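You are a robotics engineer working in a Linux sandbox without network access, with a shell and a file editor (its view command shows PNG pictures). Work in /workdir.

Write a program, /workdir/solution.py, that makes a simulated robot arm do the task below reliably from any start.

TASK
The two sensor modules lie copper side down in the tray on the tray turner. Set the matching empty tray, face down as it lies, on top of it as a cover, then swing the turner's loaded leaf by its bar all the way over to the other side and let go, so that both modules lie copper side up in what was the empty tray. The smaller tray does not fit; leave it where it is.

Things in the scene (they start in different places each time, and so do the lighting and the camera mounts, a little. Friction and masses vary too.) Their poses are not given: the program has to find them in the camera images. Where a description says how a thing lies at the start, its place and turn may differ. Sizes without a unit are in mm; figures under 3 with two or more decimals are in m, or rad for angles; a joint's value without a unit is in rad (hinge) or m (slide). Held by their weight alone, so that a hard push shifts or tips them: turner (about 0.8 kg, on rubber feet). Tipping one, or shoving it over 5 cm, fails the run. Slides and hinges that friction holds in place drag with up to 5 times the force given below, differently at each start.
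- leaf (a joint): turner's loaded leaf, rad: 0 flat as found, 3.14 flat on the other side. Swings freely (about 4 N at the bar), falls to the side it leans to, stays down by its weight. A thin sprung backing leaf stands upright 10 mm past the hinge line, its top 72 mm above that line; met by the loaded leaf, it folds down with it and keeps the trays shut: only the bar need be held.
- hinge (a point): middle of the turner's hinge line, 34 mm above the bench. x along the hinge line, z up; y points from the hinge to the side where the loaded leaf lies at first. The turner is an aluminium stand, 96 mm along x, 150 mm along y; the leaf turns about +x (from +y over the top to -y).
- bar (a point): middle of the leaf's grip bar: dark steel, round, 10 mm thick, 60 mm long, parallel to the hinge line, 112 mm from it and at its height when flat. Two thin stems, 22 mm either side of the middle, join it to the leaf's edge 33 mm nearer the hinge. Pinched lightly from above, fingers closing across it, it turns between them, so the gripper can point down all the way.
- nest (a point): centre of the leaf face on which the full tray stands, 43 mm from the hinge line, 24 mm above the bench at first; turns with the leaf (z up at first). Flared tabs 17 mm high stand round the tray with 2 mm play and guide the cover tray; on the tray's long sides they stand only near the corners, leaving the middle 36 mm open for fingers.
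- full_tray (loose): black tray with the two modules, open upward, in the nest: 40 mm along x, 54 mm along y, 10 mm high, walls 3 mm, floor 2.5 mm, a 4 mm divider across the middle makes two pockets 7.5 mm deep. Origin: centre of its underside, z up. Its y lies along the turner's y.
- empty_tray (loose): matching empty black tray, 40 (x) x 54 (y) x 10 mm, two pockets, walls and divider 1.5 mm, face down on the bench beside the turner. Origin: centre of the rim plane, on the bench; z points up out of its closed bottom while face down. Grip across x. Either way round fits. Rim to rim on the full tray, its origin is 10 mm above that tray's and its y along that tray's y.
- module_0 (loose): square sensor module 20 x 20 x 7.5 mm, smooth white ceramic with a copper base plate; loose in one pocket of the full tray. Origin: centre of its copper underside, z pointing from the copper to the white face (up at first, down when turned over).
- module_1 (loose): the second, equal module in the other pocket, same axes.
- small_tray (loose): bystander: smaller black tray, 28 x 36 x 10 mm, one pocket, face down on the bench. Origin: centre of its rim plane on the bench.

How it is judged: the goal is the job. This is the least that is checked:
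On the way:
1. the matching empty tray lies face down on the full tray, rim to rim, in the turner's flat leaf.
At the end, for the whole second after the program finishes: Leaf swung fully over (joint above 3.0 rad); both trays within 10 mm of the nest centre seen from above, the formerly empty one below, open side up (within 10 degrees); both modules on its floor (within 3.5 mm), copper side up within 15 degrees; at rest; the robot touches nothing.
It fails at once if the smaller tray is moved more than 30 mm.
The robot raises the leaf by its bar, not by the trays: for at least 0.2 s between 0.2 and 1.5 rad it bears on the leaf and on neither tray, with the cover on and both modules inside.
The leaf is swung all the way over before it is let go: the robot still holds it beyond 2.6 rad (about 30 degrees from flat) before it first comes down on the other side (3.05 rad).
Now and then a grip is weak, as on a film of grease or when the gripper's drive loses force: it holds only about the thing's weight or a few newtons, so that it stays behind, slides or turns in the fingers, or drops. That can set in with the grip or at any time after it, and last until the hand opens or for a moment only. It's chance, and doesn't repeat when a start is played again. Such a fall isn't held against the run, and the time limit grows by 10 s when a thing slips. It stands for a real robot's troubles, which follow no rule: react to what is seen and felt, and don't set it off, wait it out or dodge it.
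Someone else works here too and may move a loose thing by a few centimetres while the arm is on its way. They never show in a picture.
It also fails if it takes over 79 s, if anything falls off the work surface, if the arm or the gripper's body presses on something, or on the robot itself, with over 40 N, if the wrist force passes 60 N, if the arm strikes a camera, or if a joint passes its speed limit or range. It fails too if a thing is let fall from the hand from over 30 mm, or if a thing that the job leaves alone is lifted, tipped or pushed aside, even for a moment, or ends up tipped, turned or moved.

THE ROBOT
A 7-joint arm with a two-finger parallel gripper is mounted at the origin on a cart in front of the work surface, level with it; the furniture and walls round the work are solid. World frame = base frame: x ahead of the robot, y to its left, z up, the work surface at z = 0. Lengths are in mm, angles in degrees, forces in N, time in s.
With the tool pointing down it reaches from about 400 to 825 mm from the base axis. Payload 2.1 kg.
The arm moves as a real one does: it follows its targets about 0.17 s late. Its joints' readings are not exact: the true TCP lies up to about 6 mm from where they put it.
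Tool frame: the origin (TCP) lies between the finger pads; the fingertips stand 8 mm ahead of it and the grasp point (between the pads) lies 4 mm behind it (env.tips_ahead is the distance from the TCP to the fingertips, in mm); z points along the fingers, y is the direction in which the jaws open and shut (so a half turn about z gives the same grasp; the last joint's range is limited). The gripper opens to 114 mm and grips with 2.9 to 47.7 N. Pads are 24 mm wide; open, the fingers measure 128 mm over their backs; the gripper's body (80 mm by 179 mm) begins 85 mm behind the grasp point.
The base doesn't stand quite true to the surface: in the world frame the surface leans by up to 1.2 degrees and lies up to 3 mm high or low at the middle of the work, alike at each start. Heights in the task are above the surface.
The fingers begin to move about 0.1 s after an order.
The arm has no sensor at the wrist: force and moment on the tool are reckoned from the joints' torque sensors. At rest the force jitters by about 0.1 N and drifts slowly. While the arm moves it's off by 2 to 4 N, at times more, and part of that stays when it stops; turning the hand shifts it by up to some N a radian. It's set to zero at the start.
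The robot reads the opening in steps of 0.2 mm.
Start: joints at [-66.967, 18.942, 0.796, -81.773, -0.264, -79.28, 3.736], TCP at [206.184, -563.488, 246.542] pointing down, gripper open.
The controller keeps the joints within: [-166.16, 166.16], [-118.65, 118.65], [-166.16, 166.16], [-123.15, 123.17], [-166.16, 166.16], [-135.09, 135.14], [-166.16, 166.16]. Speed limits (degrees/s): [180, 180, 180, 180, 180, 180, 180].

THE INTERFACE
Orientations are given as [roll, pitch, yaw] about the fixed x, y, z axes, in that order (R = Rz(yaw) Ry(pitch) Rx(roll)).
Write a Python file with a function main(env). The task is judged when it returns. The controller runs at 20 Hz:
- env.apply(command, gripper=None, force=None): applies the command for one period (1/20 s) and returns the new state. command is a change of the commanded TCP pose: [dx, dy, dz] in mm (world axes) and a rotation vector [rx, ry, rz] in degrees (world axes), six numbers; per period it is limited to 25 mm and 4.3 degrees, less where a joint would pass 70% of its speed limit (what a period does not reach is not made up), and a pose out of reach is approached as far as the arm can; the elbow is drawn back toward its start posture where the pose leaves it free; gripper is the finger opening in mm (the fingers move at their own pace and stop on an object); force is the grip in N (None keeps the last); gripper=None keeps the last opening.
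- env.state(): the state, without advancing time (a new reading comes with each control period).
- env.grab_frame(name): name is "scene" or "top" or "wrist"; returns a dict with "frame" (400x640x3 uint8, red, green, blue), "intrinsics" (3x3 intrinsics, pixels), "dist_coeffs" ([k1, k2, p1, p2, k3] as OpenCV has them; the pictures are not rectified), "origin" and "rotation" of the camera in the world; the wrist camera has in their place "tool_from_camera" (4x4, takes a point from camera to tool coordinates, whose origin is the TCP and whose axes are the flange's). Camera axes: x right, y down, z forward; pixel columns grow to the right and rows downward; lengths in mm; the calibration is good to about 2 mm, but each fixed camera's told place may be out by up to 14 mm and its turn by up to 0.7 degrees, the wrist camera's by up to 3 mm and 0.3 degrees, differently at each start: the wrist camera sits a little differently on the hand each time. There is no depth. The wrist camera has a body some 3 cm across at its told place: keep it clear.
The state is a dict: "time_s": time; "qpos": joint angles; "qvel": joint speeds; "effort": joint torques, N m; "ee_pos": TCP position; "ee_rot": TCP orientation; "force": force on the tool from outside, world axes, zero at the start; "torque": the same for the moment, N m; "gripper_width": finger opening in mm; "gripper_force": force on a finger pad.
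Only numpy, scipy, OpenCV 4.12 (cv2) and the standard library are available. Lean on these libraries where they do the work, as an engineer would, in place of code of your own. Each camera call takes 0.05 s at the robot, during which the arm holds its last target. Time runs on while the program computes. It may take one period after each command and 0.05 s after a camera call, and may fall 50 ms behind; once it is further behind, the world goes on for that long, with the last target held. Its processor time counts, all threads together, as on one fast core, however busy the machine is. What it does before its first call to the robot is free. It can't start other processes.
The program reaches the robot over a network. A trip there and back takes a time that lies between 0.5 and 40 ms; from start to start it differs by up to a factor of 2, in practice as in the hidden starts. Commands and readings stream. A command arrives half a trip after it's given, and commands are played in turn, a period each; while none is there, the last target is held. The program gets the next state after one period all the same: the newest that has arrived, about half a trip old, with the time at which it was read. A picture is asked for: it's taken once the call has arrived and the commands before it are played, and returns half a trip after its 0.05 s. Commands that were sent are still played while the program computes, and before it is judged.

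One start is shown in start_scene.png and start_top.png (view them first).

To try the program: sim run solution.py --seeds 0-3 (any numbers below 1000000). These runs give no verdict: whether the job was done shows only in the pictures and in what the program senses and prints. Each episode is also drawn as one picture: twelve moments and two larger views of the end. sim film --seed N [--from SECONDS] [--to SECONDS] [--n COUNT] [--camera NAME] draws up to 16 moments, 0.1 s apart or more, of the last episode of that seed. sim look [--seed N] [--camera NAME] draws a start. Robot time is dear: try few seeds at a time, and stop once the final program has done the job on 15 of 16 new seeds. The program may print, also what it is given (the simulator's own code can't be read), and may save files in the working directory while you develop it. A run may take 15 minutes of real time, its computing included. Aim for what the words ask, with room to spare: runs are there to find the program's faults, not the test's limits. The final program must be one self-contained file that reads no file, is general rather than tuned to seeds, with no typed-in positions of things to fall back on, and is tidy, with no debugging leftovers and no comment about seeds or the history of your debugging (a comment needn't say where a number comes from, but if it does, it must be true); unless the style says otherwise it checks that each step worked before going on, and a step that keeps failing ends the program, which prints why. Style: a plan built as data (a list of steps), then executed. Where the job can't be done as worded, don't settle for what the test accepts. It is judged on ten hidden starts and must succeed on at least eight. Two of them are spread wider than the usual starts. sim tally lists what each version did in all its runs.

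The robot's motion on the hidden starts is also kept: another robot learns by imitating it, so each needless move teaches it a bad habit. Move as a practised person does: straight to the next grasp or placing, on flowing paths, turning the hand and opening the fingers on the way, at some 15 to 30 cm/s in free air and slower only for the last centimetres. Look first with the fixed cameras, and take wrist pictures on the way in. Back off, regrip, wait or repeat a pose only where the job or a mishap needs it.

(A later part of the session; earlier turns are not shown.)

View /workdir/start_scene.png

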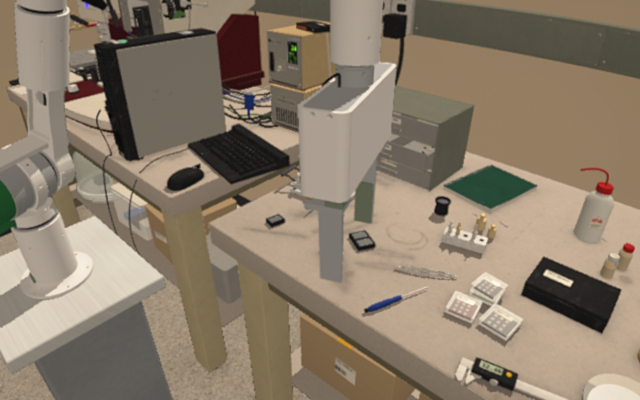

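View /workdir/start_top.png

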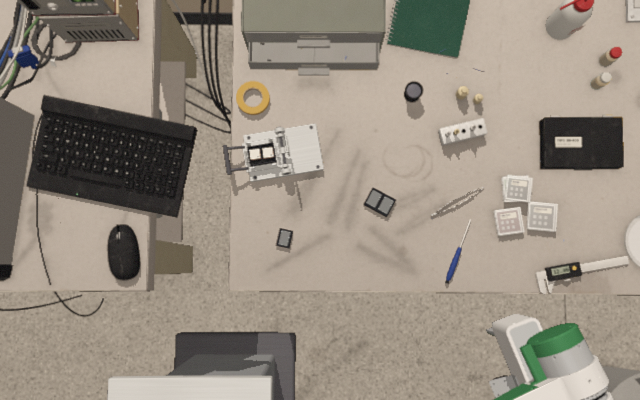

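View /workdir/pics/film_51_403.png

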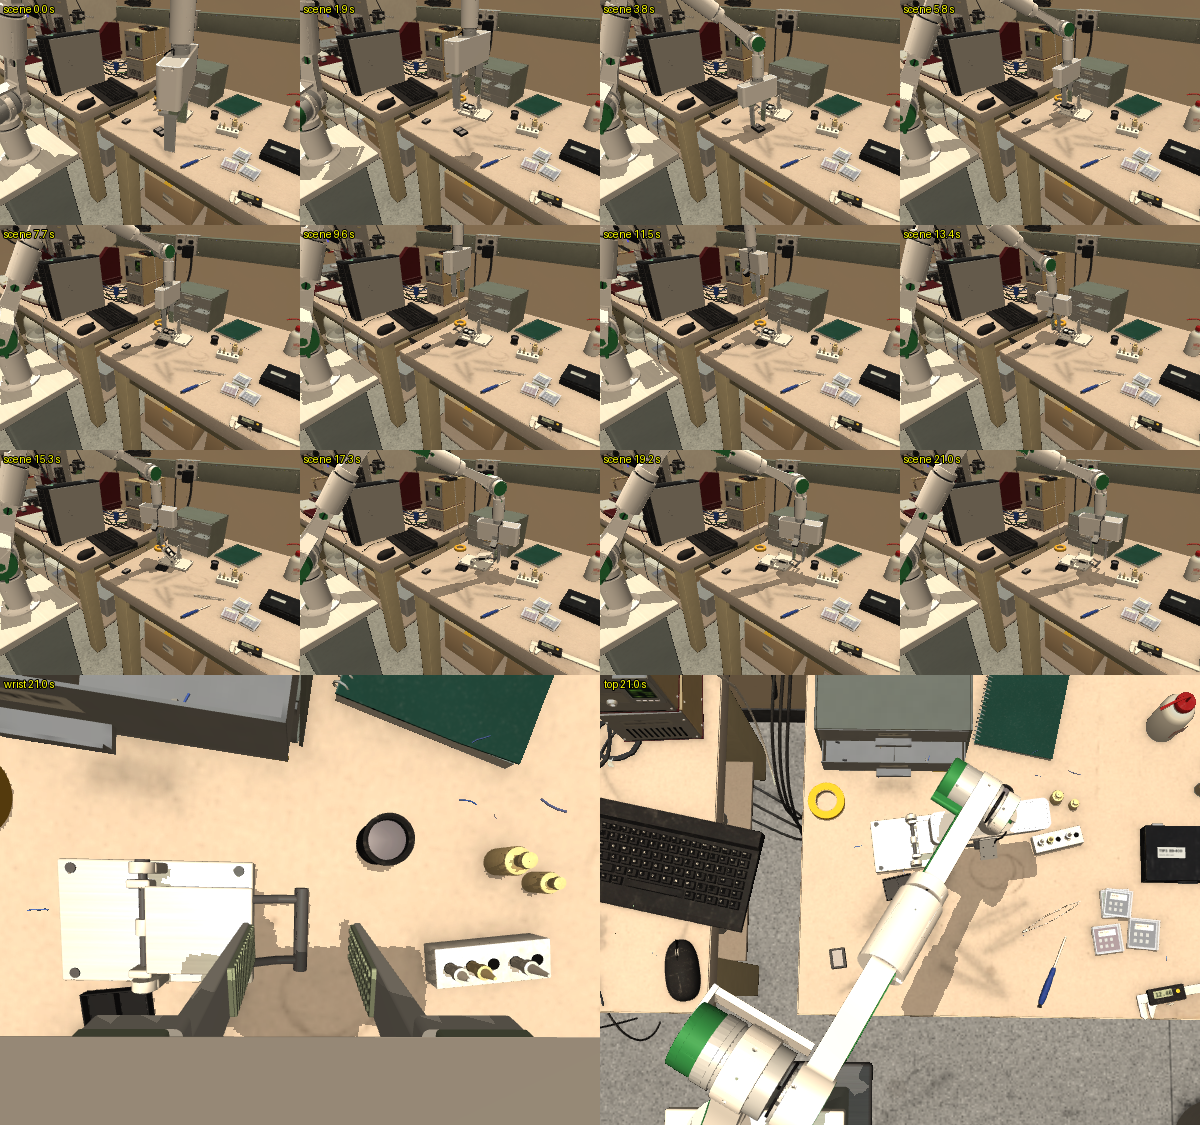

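View /workdir/d/m.png

```bash
cd /workdir && sed -n 350,800p solution.py
```

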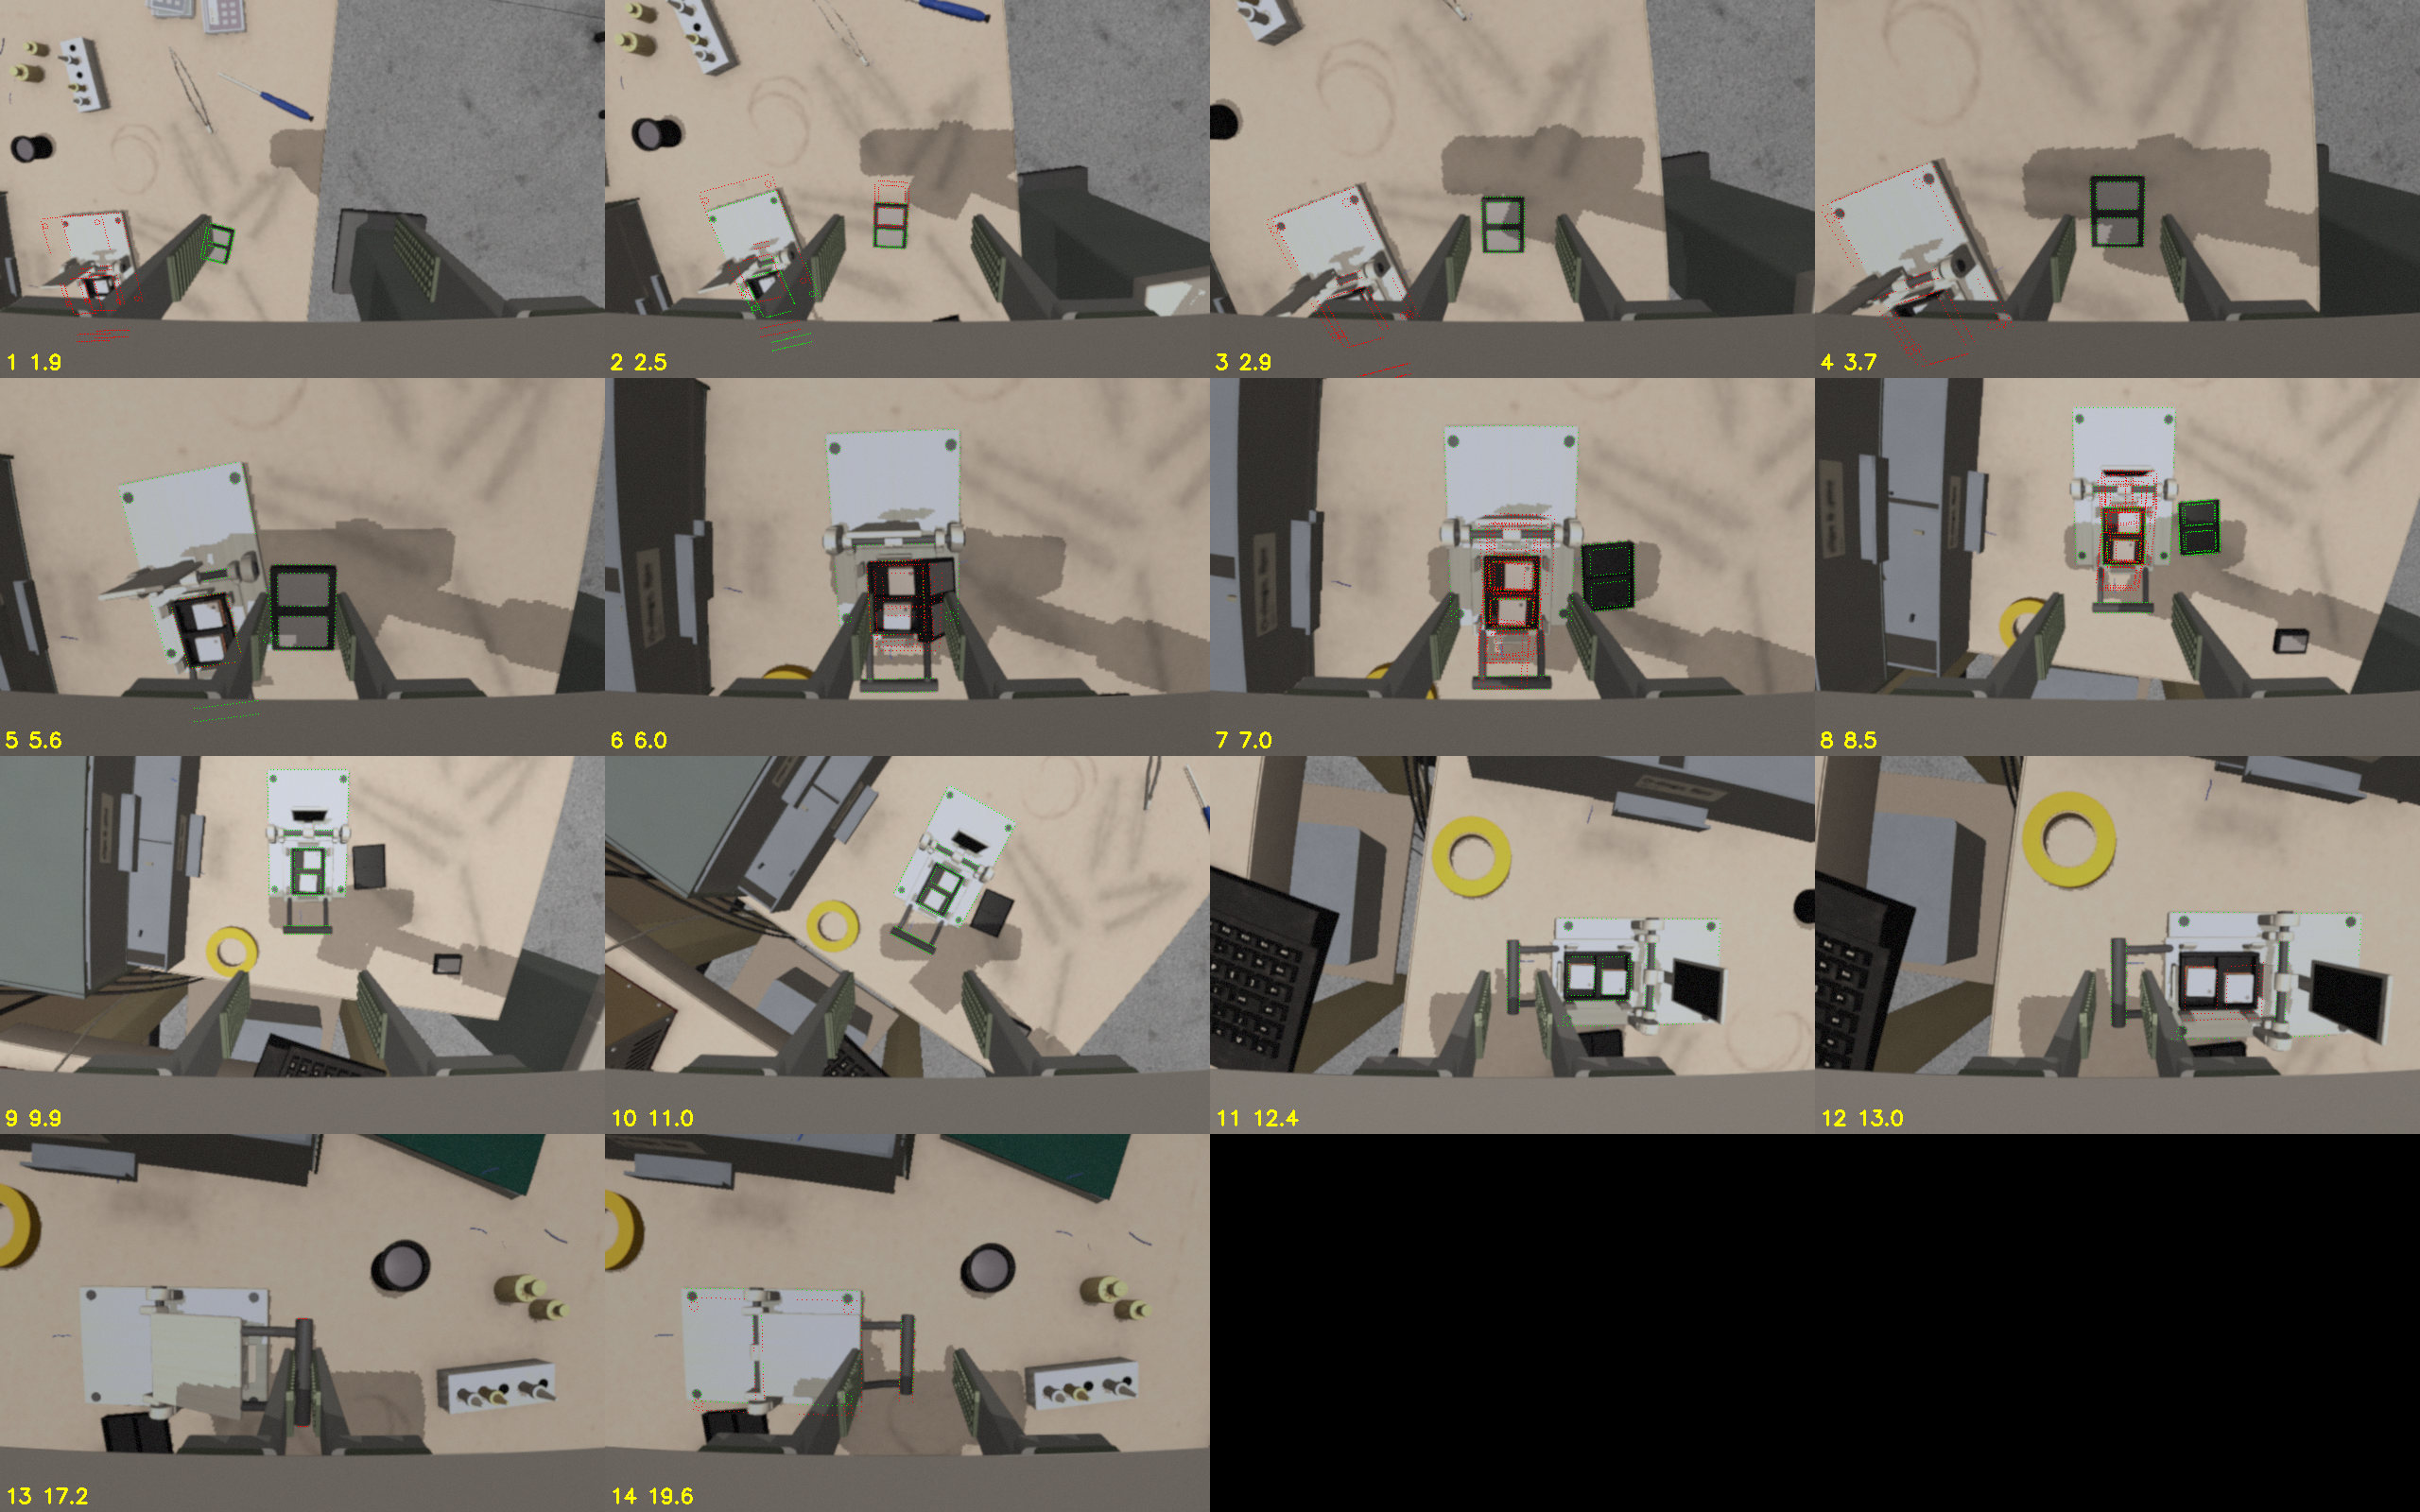

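```text
        to_camera = self.camera.rot.T @ np.c_[cell * X, cell * Y, corner - self.camera.pos]
        maps = cv2.initUndistortRectifyMap(self.matrix, self.distortion, np.linalg.inv(to_camera),
                                           np.eye(3), size, cv2.CV_32FC1)
        flat = cv2.remap(np.log(cv2.GaussianBlur(self.grey, (0, 0), 0.7) + 20), *maps, cv2.INTER_LINEAR)
        clear = cv2.erode(cv2.remap(self.clear, *maps, cv2.INTER_NEAREST), None)
        field = np.dstack([cv2.Sobel(flat, -1, 1, 0), cv2.Sobel(flat, -1, 0, 1)])
        return field * (clear / (np.linalg.norm(field, axis=2) + 0.6))[..., None]

    def search(self, outline, centre, half_size, yaws, doubt, cell=2.0, candidates=4):
        """Best fit of an outline anywhere in a level window, among the given turns."""
        self.keep_moving()
        edges = outline(upright(centre, np.median(yaws)).inverse()(self.camera.pos))
        height = edges[:, 2].max()
        radius = int(np.hypot(edges[:, 0], edges[:, 1]).max() / cell) + 6
        cells = np.ceil(np.divide(half_size, cell)).astype(int) + np.zeros(2, int)
        corner = centre + np.r_[-cell * (cells + radius), height]
        field = self.edge_field(corner, cell, tuple(2 * (cells + radius) + 1))
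        eye, scores = self.camera.pos - centre, []
        for yaw in yaws:
            turn = upright((0, 0, 0), yaw)
            edges = outline(turn.inverse()(eye))
            points = turn(edges[:, :3])
            points = eye + (points - eye) * (eye[2] - height) / (eye[2] - points[:, 2:])
            column, row = np.clip(np.rint(points[:, :2] / cell).astype(int) + radius, 0, 2 * radius).T
            template = np.zeros((2 * radius + 1, 2 * radius + 1, 2), np.float32)
            np.add.at(template, (row, column), turn(edges[:, 6:])[:, :2])
            scores.append(cv2.matchTemplate(field, template, cv2.TM_CCORR))
        self.keep_moving()
        scores = np.array(scores)
        best, fits = scores.max(0), []
        for _ in range(candidates):
            row, column = np.unravel_index(best.argmax(), best.shape)
            place = centre + np.r_[cell * ((column, row) - cells), 0]
            fits.append(self.fit(outline, upright(place, yaws[scores[:, row, column].argmax()]), doubt))
            cv2.circle(best, (int(column), int(row)), 4, 0, -1)
        return max(fits, key=lambda fit: fit.support * np.sqrt(fit.visible))


def shows_cover(view, pose):
    """Whether the picture has the cover's even grey panels there, not modules in black pockets."""
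    pixels = view.project(pose(PANEL_POINTS))[0][None]
    greys = sample(view.grey, pixels)[sample(view.clear, pixels) > 0.5]
    if len(greys) < 20:
        return False
    dark, bright = np.percentile(greys, (12, 88))
    return dark > 0.31 * bright and view.agreement(pose, COVER_PANELS) > 0.73


class Thing:
    """Running estimate of a thing's pose."""

    def __init__(self, pose, doubt):
        self.pose, self.doubt = pose, doubt

    def track(self, view, outline, yaw_offsets=None, window=None):
        """Refine the pose from a wrist view; given a window, search it if the thing is not there."""
        doubt = self.doubt + spread(3, 0.8, 0.2, 1.5)
        fit = view.fit(outline, self.pose, doubt)
        if window and fit.support < 0.65 and fit.visible > 60:
            other = view.search(outline, self.pose.pos, window, self.pose.yaw + yaw_offsets,
                                doubt + spread(10, 0, 0, 10), candidates=2)
            fit = max(fit, other, key=lambda fit: fit.support)
        if fit.good:
            self.pose, self.doubt = fit.pose, fit.spread
        return fit.good


# ---------------------------------------------------------------- motion
# The hand's goal is a vector [x, y, z, roll, pitch, yaw], roll and pitch zero with the
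# fingers straight down. Its path is a sum of overlapping smooth strokes.

DOWN = Pose.from_rpy((0, 0, 0), (180, 0, 0))
VERTICAL = np.array([0.0, 0.0, 1.0, 0.0, 0.0, 0.0])
RAMP = 0.4                              # share of a stroke spent speeding up, and slowing down


def ease(phase):
    """Progress from 0 to 1, the speed rising and falling along cosine ramps."""
    def covered(u):
        ramp = np.minimum(u, RAMP)
        return ((ramp - RAMP / np.pi * np.sin(np.pi * ramp / RAMP)) / 2 + u - ramp) / (1 - RAMP)
    phase = np.clip(phase, 0, 1)
    return np.where(phase < 0.5, covered(phase), 1 - covered(1 - phase))


def stroke_time(change):
    distance, angle = np.linalg.norm(change[:3]), np.linalg.norm(change[3:])
    cruise = max(distance / SPEED, angle / TURN_SPEED) / (1 - RAMP)
    return max(cruise, np.sqrt(distance / ACCELERATION / (RAMP * (1 - RAMP))), 0.35)


class Stroke(namedtuple("Stroke", "start duration shape")):
    """Adds shape(progress) to the hand's goal."""

    @classmethod
    def straight(cls, start, change, duration=None, bow=np.zeros(6)):
        return cls(start, duration or stroke_time(change),
                   lambda s: np.multiply.outer(s, change) + np.multiply.outer(4 * s * (1 - s), bow))

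    @property
    def end(self):
        return self.start + self.duration

    def at(self, time):
        return self.shape(ease((time - self.start) / self.duration))


def hand_pose(goal):
    return Pose.from_rpy(goal[:3], goal[3:]) @ DOWN


def tool_pose(state):
    return Pose.from_rpy(state["ee_pos"], state["ee_rot"])


class Arm:
    """Plays strokes, trims the servo's standing error and takes wrist pictures."""

    def __init__(self, env):
        self.env, self.tips = env, env.tips_ahead
        self.state = env.state()
        self.command = tool_pose(self.state)
        self.origin = np.r_[self.command.pos, 0, 0, self.command.yaw]
        self.strokes, self.time = [], 0.0
        self.trim, self.trimming = np.zeros(6), True
        self.opening, self.grip_force = None, None
        self.forces = [np.array(self.state["force"])]
        self.pad_fit = Fit(Pose(), spread(2.5, 2.5, 0.01, 0.01), 0, 0)

    @property
    def tool(self):
        return tool_pose(self.state)

    @property
    def width(self):
        return self.state["gripper_width"]

    @property
    def goal(self):
        return self.at(np.inf)

    @property
    def end(self):
        return max([self.time] + [stroke.end for stroke in self.strokes])

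    def at(self, time):
        return self.origin + sum(stroke.at(time) for stroke in self.strokes)

    def force(self, periods=3):
        return np.mean(self.forces[-periods:], axis=0)

    def goal_for(self, tool):
        """Goal vector of a tool pose, its yaw counted from the middle of the wrist's range."""
        roll, pitch, yaw = Rotation.from_matrix((tool @ DOWN).rot).as_euler("xyz", degrees=True)
        return np.r_[tool.pos, roll, pitch, bearing(tool.pos) + wrap(yaw - bearing(tool.pos))]

    def add(self, stroke):
        self.strokes.append(stroke)
        return stroke

    def move(self, change, duration=None):
        return self.add(Stroke.straight(self.time, change, duration))

    def halt(self, time):
        """Drop the rest of the path; the hand stays where the path is at the given time."""
        self.origin, self.strokes = self.at(time), []

    def brake(self):
        """Drop the rest of the path and slow down smoothly."""
        here = self.at(self.time)
        velocity = (here - self.at(self.time - PERIOD)) / PERIOD
        tail = Stroke.straight(self.time - (1 - RAMP), velocity * (1 - RAMP), 1.0)
        self.origin, self.strokes = here - tail.at(self.time), [tail]

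    def fingers(self, opening, force=None):
        self.opening, self.grip_force = opening, force

    def advance(self, state):
        self.time += min(state["time_s"] - self.state["time_s"], 3 * PERIOD)
        self.state = state

    def tick(self, lead=0.0):
        target = hand_pose(self.at(self.time + PERIOD + lead)).moved(self.trim)
        step = self.command.step_to(target)
        step /= max(1.0, np.linalg.norm(step[:3]) / 24, np.linalg.norm(step[3:]) / 4.2)
        self.command = self.command.moved(step)
        self.advance(self.env.apply(step, gripper=self.opening, force=self.grip_force))
        self.forces.append(np.array(self.state["force"]))
        if self.trimming:
            expected = self.at(self.time - ARM_LAG)
            pace = (self.at(self.time) - expected) / ARM_LAG / (60, 60, 35, 20, 20, 20)
            gain = (0.1, 0.1, 0.1, 0.05, 0.05, 0.1) / (1 + (np.abs(pace) + 0.3 * np.linalg.norm(pace)) ** 2)
            self.trim += gain * np.clip(self.tool.step_to(hand_pose(expected)), -3, 3)
        while self.strokes and self.strokes[0].end < self.time - 1.0:
            self.origin = self.origin + self.strokes.pop(0).at(np.inf)

    def run(self, until=None, watch=None):
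        """Play the path up to a time (by default until the arm has arrived), calling watch each period."""
        until = self.end + ARM_LAG if until is None else until
        while self.time < until - PERIOD / 2:
            self.tick()
            if watch:
                watch()

    def look(self):
        """A wrist view with the hand masked out, and the tool's pose when it was taken."""
        for lead in (0.02, 0.045):      # running ahead makes up for the target being held during the call
            self.tick(lead)
        before = self.state
        shot = self.env.grab_frame("wrist")
        self.advance(self.env.state())
        share = 1 - EXPOSURE_AGE / max(self.state["time_s"] - before["time_s"], EXPOSURE_AGE)
        tool = tool_pose(before).moved(share * tool_pose(before).step_to(self.tool))
        mount = np.array(shot["tool_from_camera"])
        mount = Pose(mount[:3, 3], mount[:3, :3])
        if self.width > 50 and abs(self.width - before["gripper_width"]) < 0.3:
            self.calibrate(shot, mount)
        hand = tool @ Pose(-DEPTH_BIAS * Z)
        view = View(shot, hand @ self.pad_fit.pose.inverse() @ mount, keep_moving=self.tick)
        half = self.width / 2
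        for side in (-1, 1):
            tip = box_corners((-13, 13), (side * half, side * (half + 8)), [self.tips + 1])
            root = box_corners((-14, 14), (side * half, side * (half + 22)), [-70])
            view.hide(hand(np.vstack([tip, root])))
        view.clear[338:] = 0            # the gripper's body
        return view, tool

    def calibrate(self, shot, mount):
        """Find where the camera really sits from where it sees the green finger pads."""
        red, green = np.moveaxis(shot["frame"][..., :2].astype(np.float32), 2, 0)
        not_green = cv2.GaussianBlur(np.maximum(4 * red - 3.4 * green + 30, 0), (0, 0), 0.8)
        edges = pad_outline(self.width, self.tips)
        first = self.pad_fit.hits == 0
        fit = View(shot, mount, not_green).fit(lambda eye: edges, self.pad_fit.pose, self.pad_fit.spread,
                                               (6, 3, 2, 2) if first else (2, 2))
        if fit.support > 0.85:
            self.pad_fit = fit


# ---------------------------------------------------------------- the job

class Grasp(namedtuple("Grasp", "turn offset")):
    """A grip on the cover: the hand's turn against it, and its offset along the pads."""

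    @property
    def size(self):
        return TRAY_WIDTH if self.turn % 180 else TRAY_LENGTH

    def frame(self):
        """The upright frame midway between the fingertips, in the cover's frame."""
        return upright(COVER_TIP_HEIGHT * Z, self.turn) @ Pose(self.offset * X)

    def hand_points(self):
        """Points on the open fingers' backs and round the gripper's body, in the cover's frame."""
        back = (self.size + COVER_MARGIN) / 2 + 7
        fingers = [(x, side * (y + z / 7), z) for x, side, y, z in
                   product((-12, -6, 0, 6, 12), (-1, 1), (back - 7, back), (0, 20, 35))]
        body = box_corners(np.linspace(-40, 40, 5), np.linspace(-90, 90, 10), [97])
        return self.frame()(np.vstack([fingers, body]))


PLACING_GRASPS = [Grasp(90, offset) for offset in (0, -4, 4)]
DRAGGING_GRASPS = [Grasp(turn, offset) for offset in (0, -8, 8, -16, 16) for turn in (90, 0)]
COVER_RIM = tray_outline(Z)[::3, :3] * (1, 1, 0)

# How to come in: height of the hover point, room the hand needs, how long before that point
# the descent begins, and how long it takes.
Way = namedtuple("Way", "hover radius early sinking")
TO_COVER_FROM_AFAR = Way(54, 60, 0.45, 1.2)
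TO_COVER = Way(54, 40, 0.4, 1.2)
TO_SEAT = Way(22, 44, 0.2, 1.3)
TO_BAR = Way(43, 36, 0.35, 1.1)


def clearance(points, boxes):
    """Least distance from the points to boxes standing on the bench."""
    points = points[:, None]
    beside = np.maximum(boxes[:, [0, 2]] - points[..., :2], points[..., :2] - boxes[:, [1, 3]])
    gaps = np.dstack([beside, points[..., 2] - boxes[:, 4]])
    return np.linalg.norm(np.maximum(gaps, 0), axis=2).min()


class Job:
    """What is known of the scene, and the steps that act on it."""

    def __init__(self, env):
        self.env, self.arm = env, Arm(env)
        self.turner = self.cover = None
        self.held = None                # the cover in the tool's frame
        self.picked_at = None           # the hand's goal when it gripped the cover
        self.seat = Pose(SEAT)          # the full tray's rim in the turner's frame
        self.obstacles = TURNER_PARTS
        self.turner_seen = self.cover_seen = False      # by the wrist camera

    # -- seeing

    def see_turner(self, view):
        """Track the turner with its leaf flat and the full tray uncovered."""
        seen = self.turner.track(view, turner_outline, np.arange(-3, 4, 3.0), 45)
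        self.turner_seen |= seen
        return seen

    def see_cover(self, view):
        """Track the cover where it lies, and the turner too if it is in sight."""
        expected = self.cover.pose.pos
        if expected[2] < self.turner.pose.pos[2] + 12:
            self.see_turner(view)
            view.hide(self.turner.pose(box_corners((-20, 20), (16, 70), [HINGE_HEIGHT])))
        seen = self.cover.track(view, cover_outline, np.arange(-90, 90, 12.0), 70)
        top_camera_error = self.cover.pose.pos - expected
        if not self.turner_seen and not self.cover_seen and np.linalg.norm(top_camera_error) < 25:
            self.turner.pose = Pose(top_camera_error) @ self.turner.pose
        self.cover_seen |= seen
        return seen

    def see_seat(self, view):
        fit = view.fit(full_tray_outline, self.turner.pose @ self.seat, spread(0.6, 0.2, 0.1, 0.5), (2, 2))
        if fit.hits > 0.7 * max(fit.visible, 20):
            self.seat = self.turner.pose.inverse() @ fit.pose

    def see_held_cover(self, view, tool):
        fit = view.fit(cover_outline, tool @ self.held, spread(2, 0.3, 0.4, 1), (4, 2, 2))
        if fit.support < 0.8:
            slipped = view.fit(cover_outline, tool @ self.held, spread(6, 6, 15, 3), (12, 8, 4, 2, 2))
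            if slipped.support > fit.support + 0.12:
                fit = slipped
        if fit.support < 0.5:
            raise StepFailed("the tray no longer sits in the fingers")
        self.held = tool.inverse() @ fit.pose
        if (DOWN @ self.held).tilt > 15 or abs(self.held.pos[0]) > 7:
            raise StepFailed("the tray has turned or slid too far in the fingers")
        view.hide(fit.pose(box_corners((-21, 21), (-28, 28), (0, TRAY_HEIGHT))))

    def cover_is_seated(self, view):
        seat = self.turner.pose @ self.seat
        fit = view.fit(stacked_cover_outline, seat, spread(2, 1.5, 2, 2))
        error = seat.inverse() @ fit.pose
        return (shows_cover(view, fit.pose) and error.tilt < 3.5
                and np.hypot(*error.pos[:2]) < 3.5 and abs(error.pos[2]) < 3)

    def see_leaf(self, view):
        """The side on which the leaf lies flat: 1 as at first, -1 swung over, 0 if neither shows."""
        for side in (-1, 1):
            def outline(eye):
                return np.vstack([stand_outline(eye), bar_outline(eye, side * BAR_RADIUS)])
            fit = view.search(outline, self.turner.pose.pos, 30, self.turner.pose.yaw + np.arange(-6, 7, 3.0),
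                              spread(10, 2, 0.7, 4), candidates=2)
            bar = bar_outline(fit.pose.inverse()(view.camera.pos), side * BAR_RADIUS)
            if fit.support > 0.5 and view.agreement(fit.pose, bar) > 0.6:
                self.turner = Thing(fit.pose, fit.spread)
                return side
        return 0

    # -- choosing grasps and paths

    def room_for(self, grasp, cover):
        return clearance((self.turner.pose.inverse() @ cover)(grasp.hand_points()), self.obstacles)

    def room_to_lift(self, cover):
        """Clearance above a tray on the bench; one that lies on the turner has nothing over it."""
        cover = self.turner.pose.inverse() @ cover
        return np.inf if cover.pos[2] > 6 else clearance(cover(COVER_RIM), TURNER_PARTS)

    def choose_grasp(self):
        """A grasp from which the cover can be set down, or else one to drag it clear with."""
        cover = self.cover.pose
        liftable = self.room_to_lift(cover) > 3
        for grasp in (PLACING_GRASPS if liftable else []) + DRAGGING_GRASPS:
            if self.room_for(grasp, cover) > 2:
                return grasp, liftable and grasp in PLACING_GRASPS
        return max(PLACING_GRASPS, key=lambda grasp: self.room_for(grasp, cover)), True

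    def free_spot(self, grasp):
        """The shortest drag that leaves room for a placing grasp, not going far out from the turner."""
        cover, hinge = self.cover.pose, self.turner.pose.pos
        limit = max(np.linalg.norm(cover.pos - hinge) + 15, 130)
        for distance, angle in product((15, 30, 45, 60, 80, 100), np.radians(np.arange(0, 360, 20))):
            shift = distance * np.array([np.cos(angle), np.sin(angle), 0])
            *way, spot = [Pose(share * shift) @ cover for share in (0.2, 0.4, 0.6, 0.8, 1.0)]
            if (np.linalg.norm(spot.pos - hinge) < limit and np.hypot(*spot.pos[:2]) > NEAREST_REACH
                    and min(self.room_for(PLACING_GRASPS[0], spot), self.room_to_lift(spot)) > 7
                    and all(self.room_for(grasp, pose) > 2 for pose in way + [spot])):
                return shift
        raise StepFailed("there is no room to drag the tray clear of the turner")

    def clears_turner(self, path, radius):
        """Whether fingertips, with a load of the given radius, miss the turner along the path."""
        x, y, z = (self.turner.pose.inverse()(path[:, :3]) - self.arm.tips * Z).T
        from_backing = np.hypot(np.maximum(np.abs(x) - BACKING_HALF_WIDTH, 0), y - BACKING_Y)
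        from_stand = np.hypot(np.maximum(np.abs(x) - 52, 0), np.maximum(np.abs(y - 21) - 96, 0))
        blocked = ((from_backing < radius) & (z < BACKING_TOP + 20)
                   | (from_stand < radius) & (z < TURNER_TOP + 6) | (z < 25))
        away = np.minimum(*(np.linalg.norm(path[:, :2] - end[:2], axis=1) for end in path[[0, -1]])) > 3
        return not np.any(blocked & away)

    # -- moving

    def travel(self, goal, radius):
        """Start the quickest flowing move to the goal that clears the turner; returns its level stroke."""
        arm, now = self.arm, self.arm.time
        start = arm.goal
        change = (goal - start) * (1 - VERTICAL)
        across = np.r_[-change[1], change[0], 0, 0, 0, 0] / max(np.hypot(*change[:2]), 1)
        over = [self.turner.pose.pos[2] + arm.tips + top for top in (TURNER_TOP + 12, BACKING_TOP + 25)]
        options = []
        for top, bow in product({max(z, start[2], goal[2]) for z in over}, (0, -35, 35, -70, 70, -105, 105)):
            up, down = (top - start[2]) * VERTICAL, (goal[2] - top) * VERTICAL
            rise = Stroke.straight(now, up)
            duration = stroke_time(change + 1.5 * bow * across)
            waits = (0.3, 0.55, 0.85) if up[2] > 3 else [0]         # share of the rise before moving off
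            lates = (0.25, 0.5, 0.85) if down[2] < -3 else [0]      # share of the sinking after arriving
            for wait, late in product(waits, lates):
                level = Stroke.straight(now + wait * rise.duration, change, duration, bow * across)
                sinking = max(stroke_time(down), duration * (0.95 - late))
                sink = Stroke.straight(max(level.end + (late - 1) * sinking, now), down, sinking)
                options.append((sink.end + 0.002 * abs(bow) + 0.01 * top, rise, level, sink))
        for _, *strokes in sorted(options, key=lambda option: option[0]):
            times = np.linspace(now, max(stroke.end for stroke in strokes), 60)
            if self.clears_turner(start + sum(stroke.at(times) for stroke in strokes), radius):
                arm.strokes += strokes
                return strokes[1]
        raise StepFailed("there is no free path past the turner")

    def approach(self, way, aim, observe, looks, watch=None):
        """Travel to a point above aim() and go down to it, steering by what observe() sees.

        Pictures are taken at the shares `looks` of the travel, just before its end and once on
        the way down. Returns whether the hand met something going down.
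        """
        arm, (hover, radius, early, sinking) = self.arm, way
        level = self.travel(aim() + hover * VERTICAL, radius)
        arrival = arm.end

        def steer(height, duration=0.0):
            change = aim() + height * VERTICAL - arm.goal
            stroke = arm.move(change, max(stroke_time(change), duration))
            return stroke, max(np.linalg.norm(change[:3]), np.linalg.norm(change[3:]))

        for share in looks:
            arm.run(level.start + share * level.duration, watch)
            observe()
            steer(hover, min(level.end - arm.time, 1.0))
        for _ in range(4):
            arm.run(max(arrival, arm.end - 0.1) - early, watch)
            seen = observe()
            stroke, correction = steer(hover)
            if seen and correction < 6:
                descent = arm.move(-hover * VERTICAL, sinking)
                arm.run(descent.start + 0.42 * descent.duration, watch)
                seen = observe()
                if seen and np.linalg.norm((aim() - arm.goal)[:3]) < 5:
```

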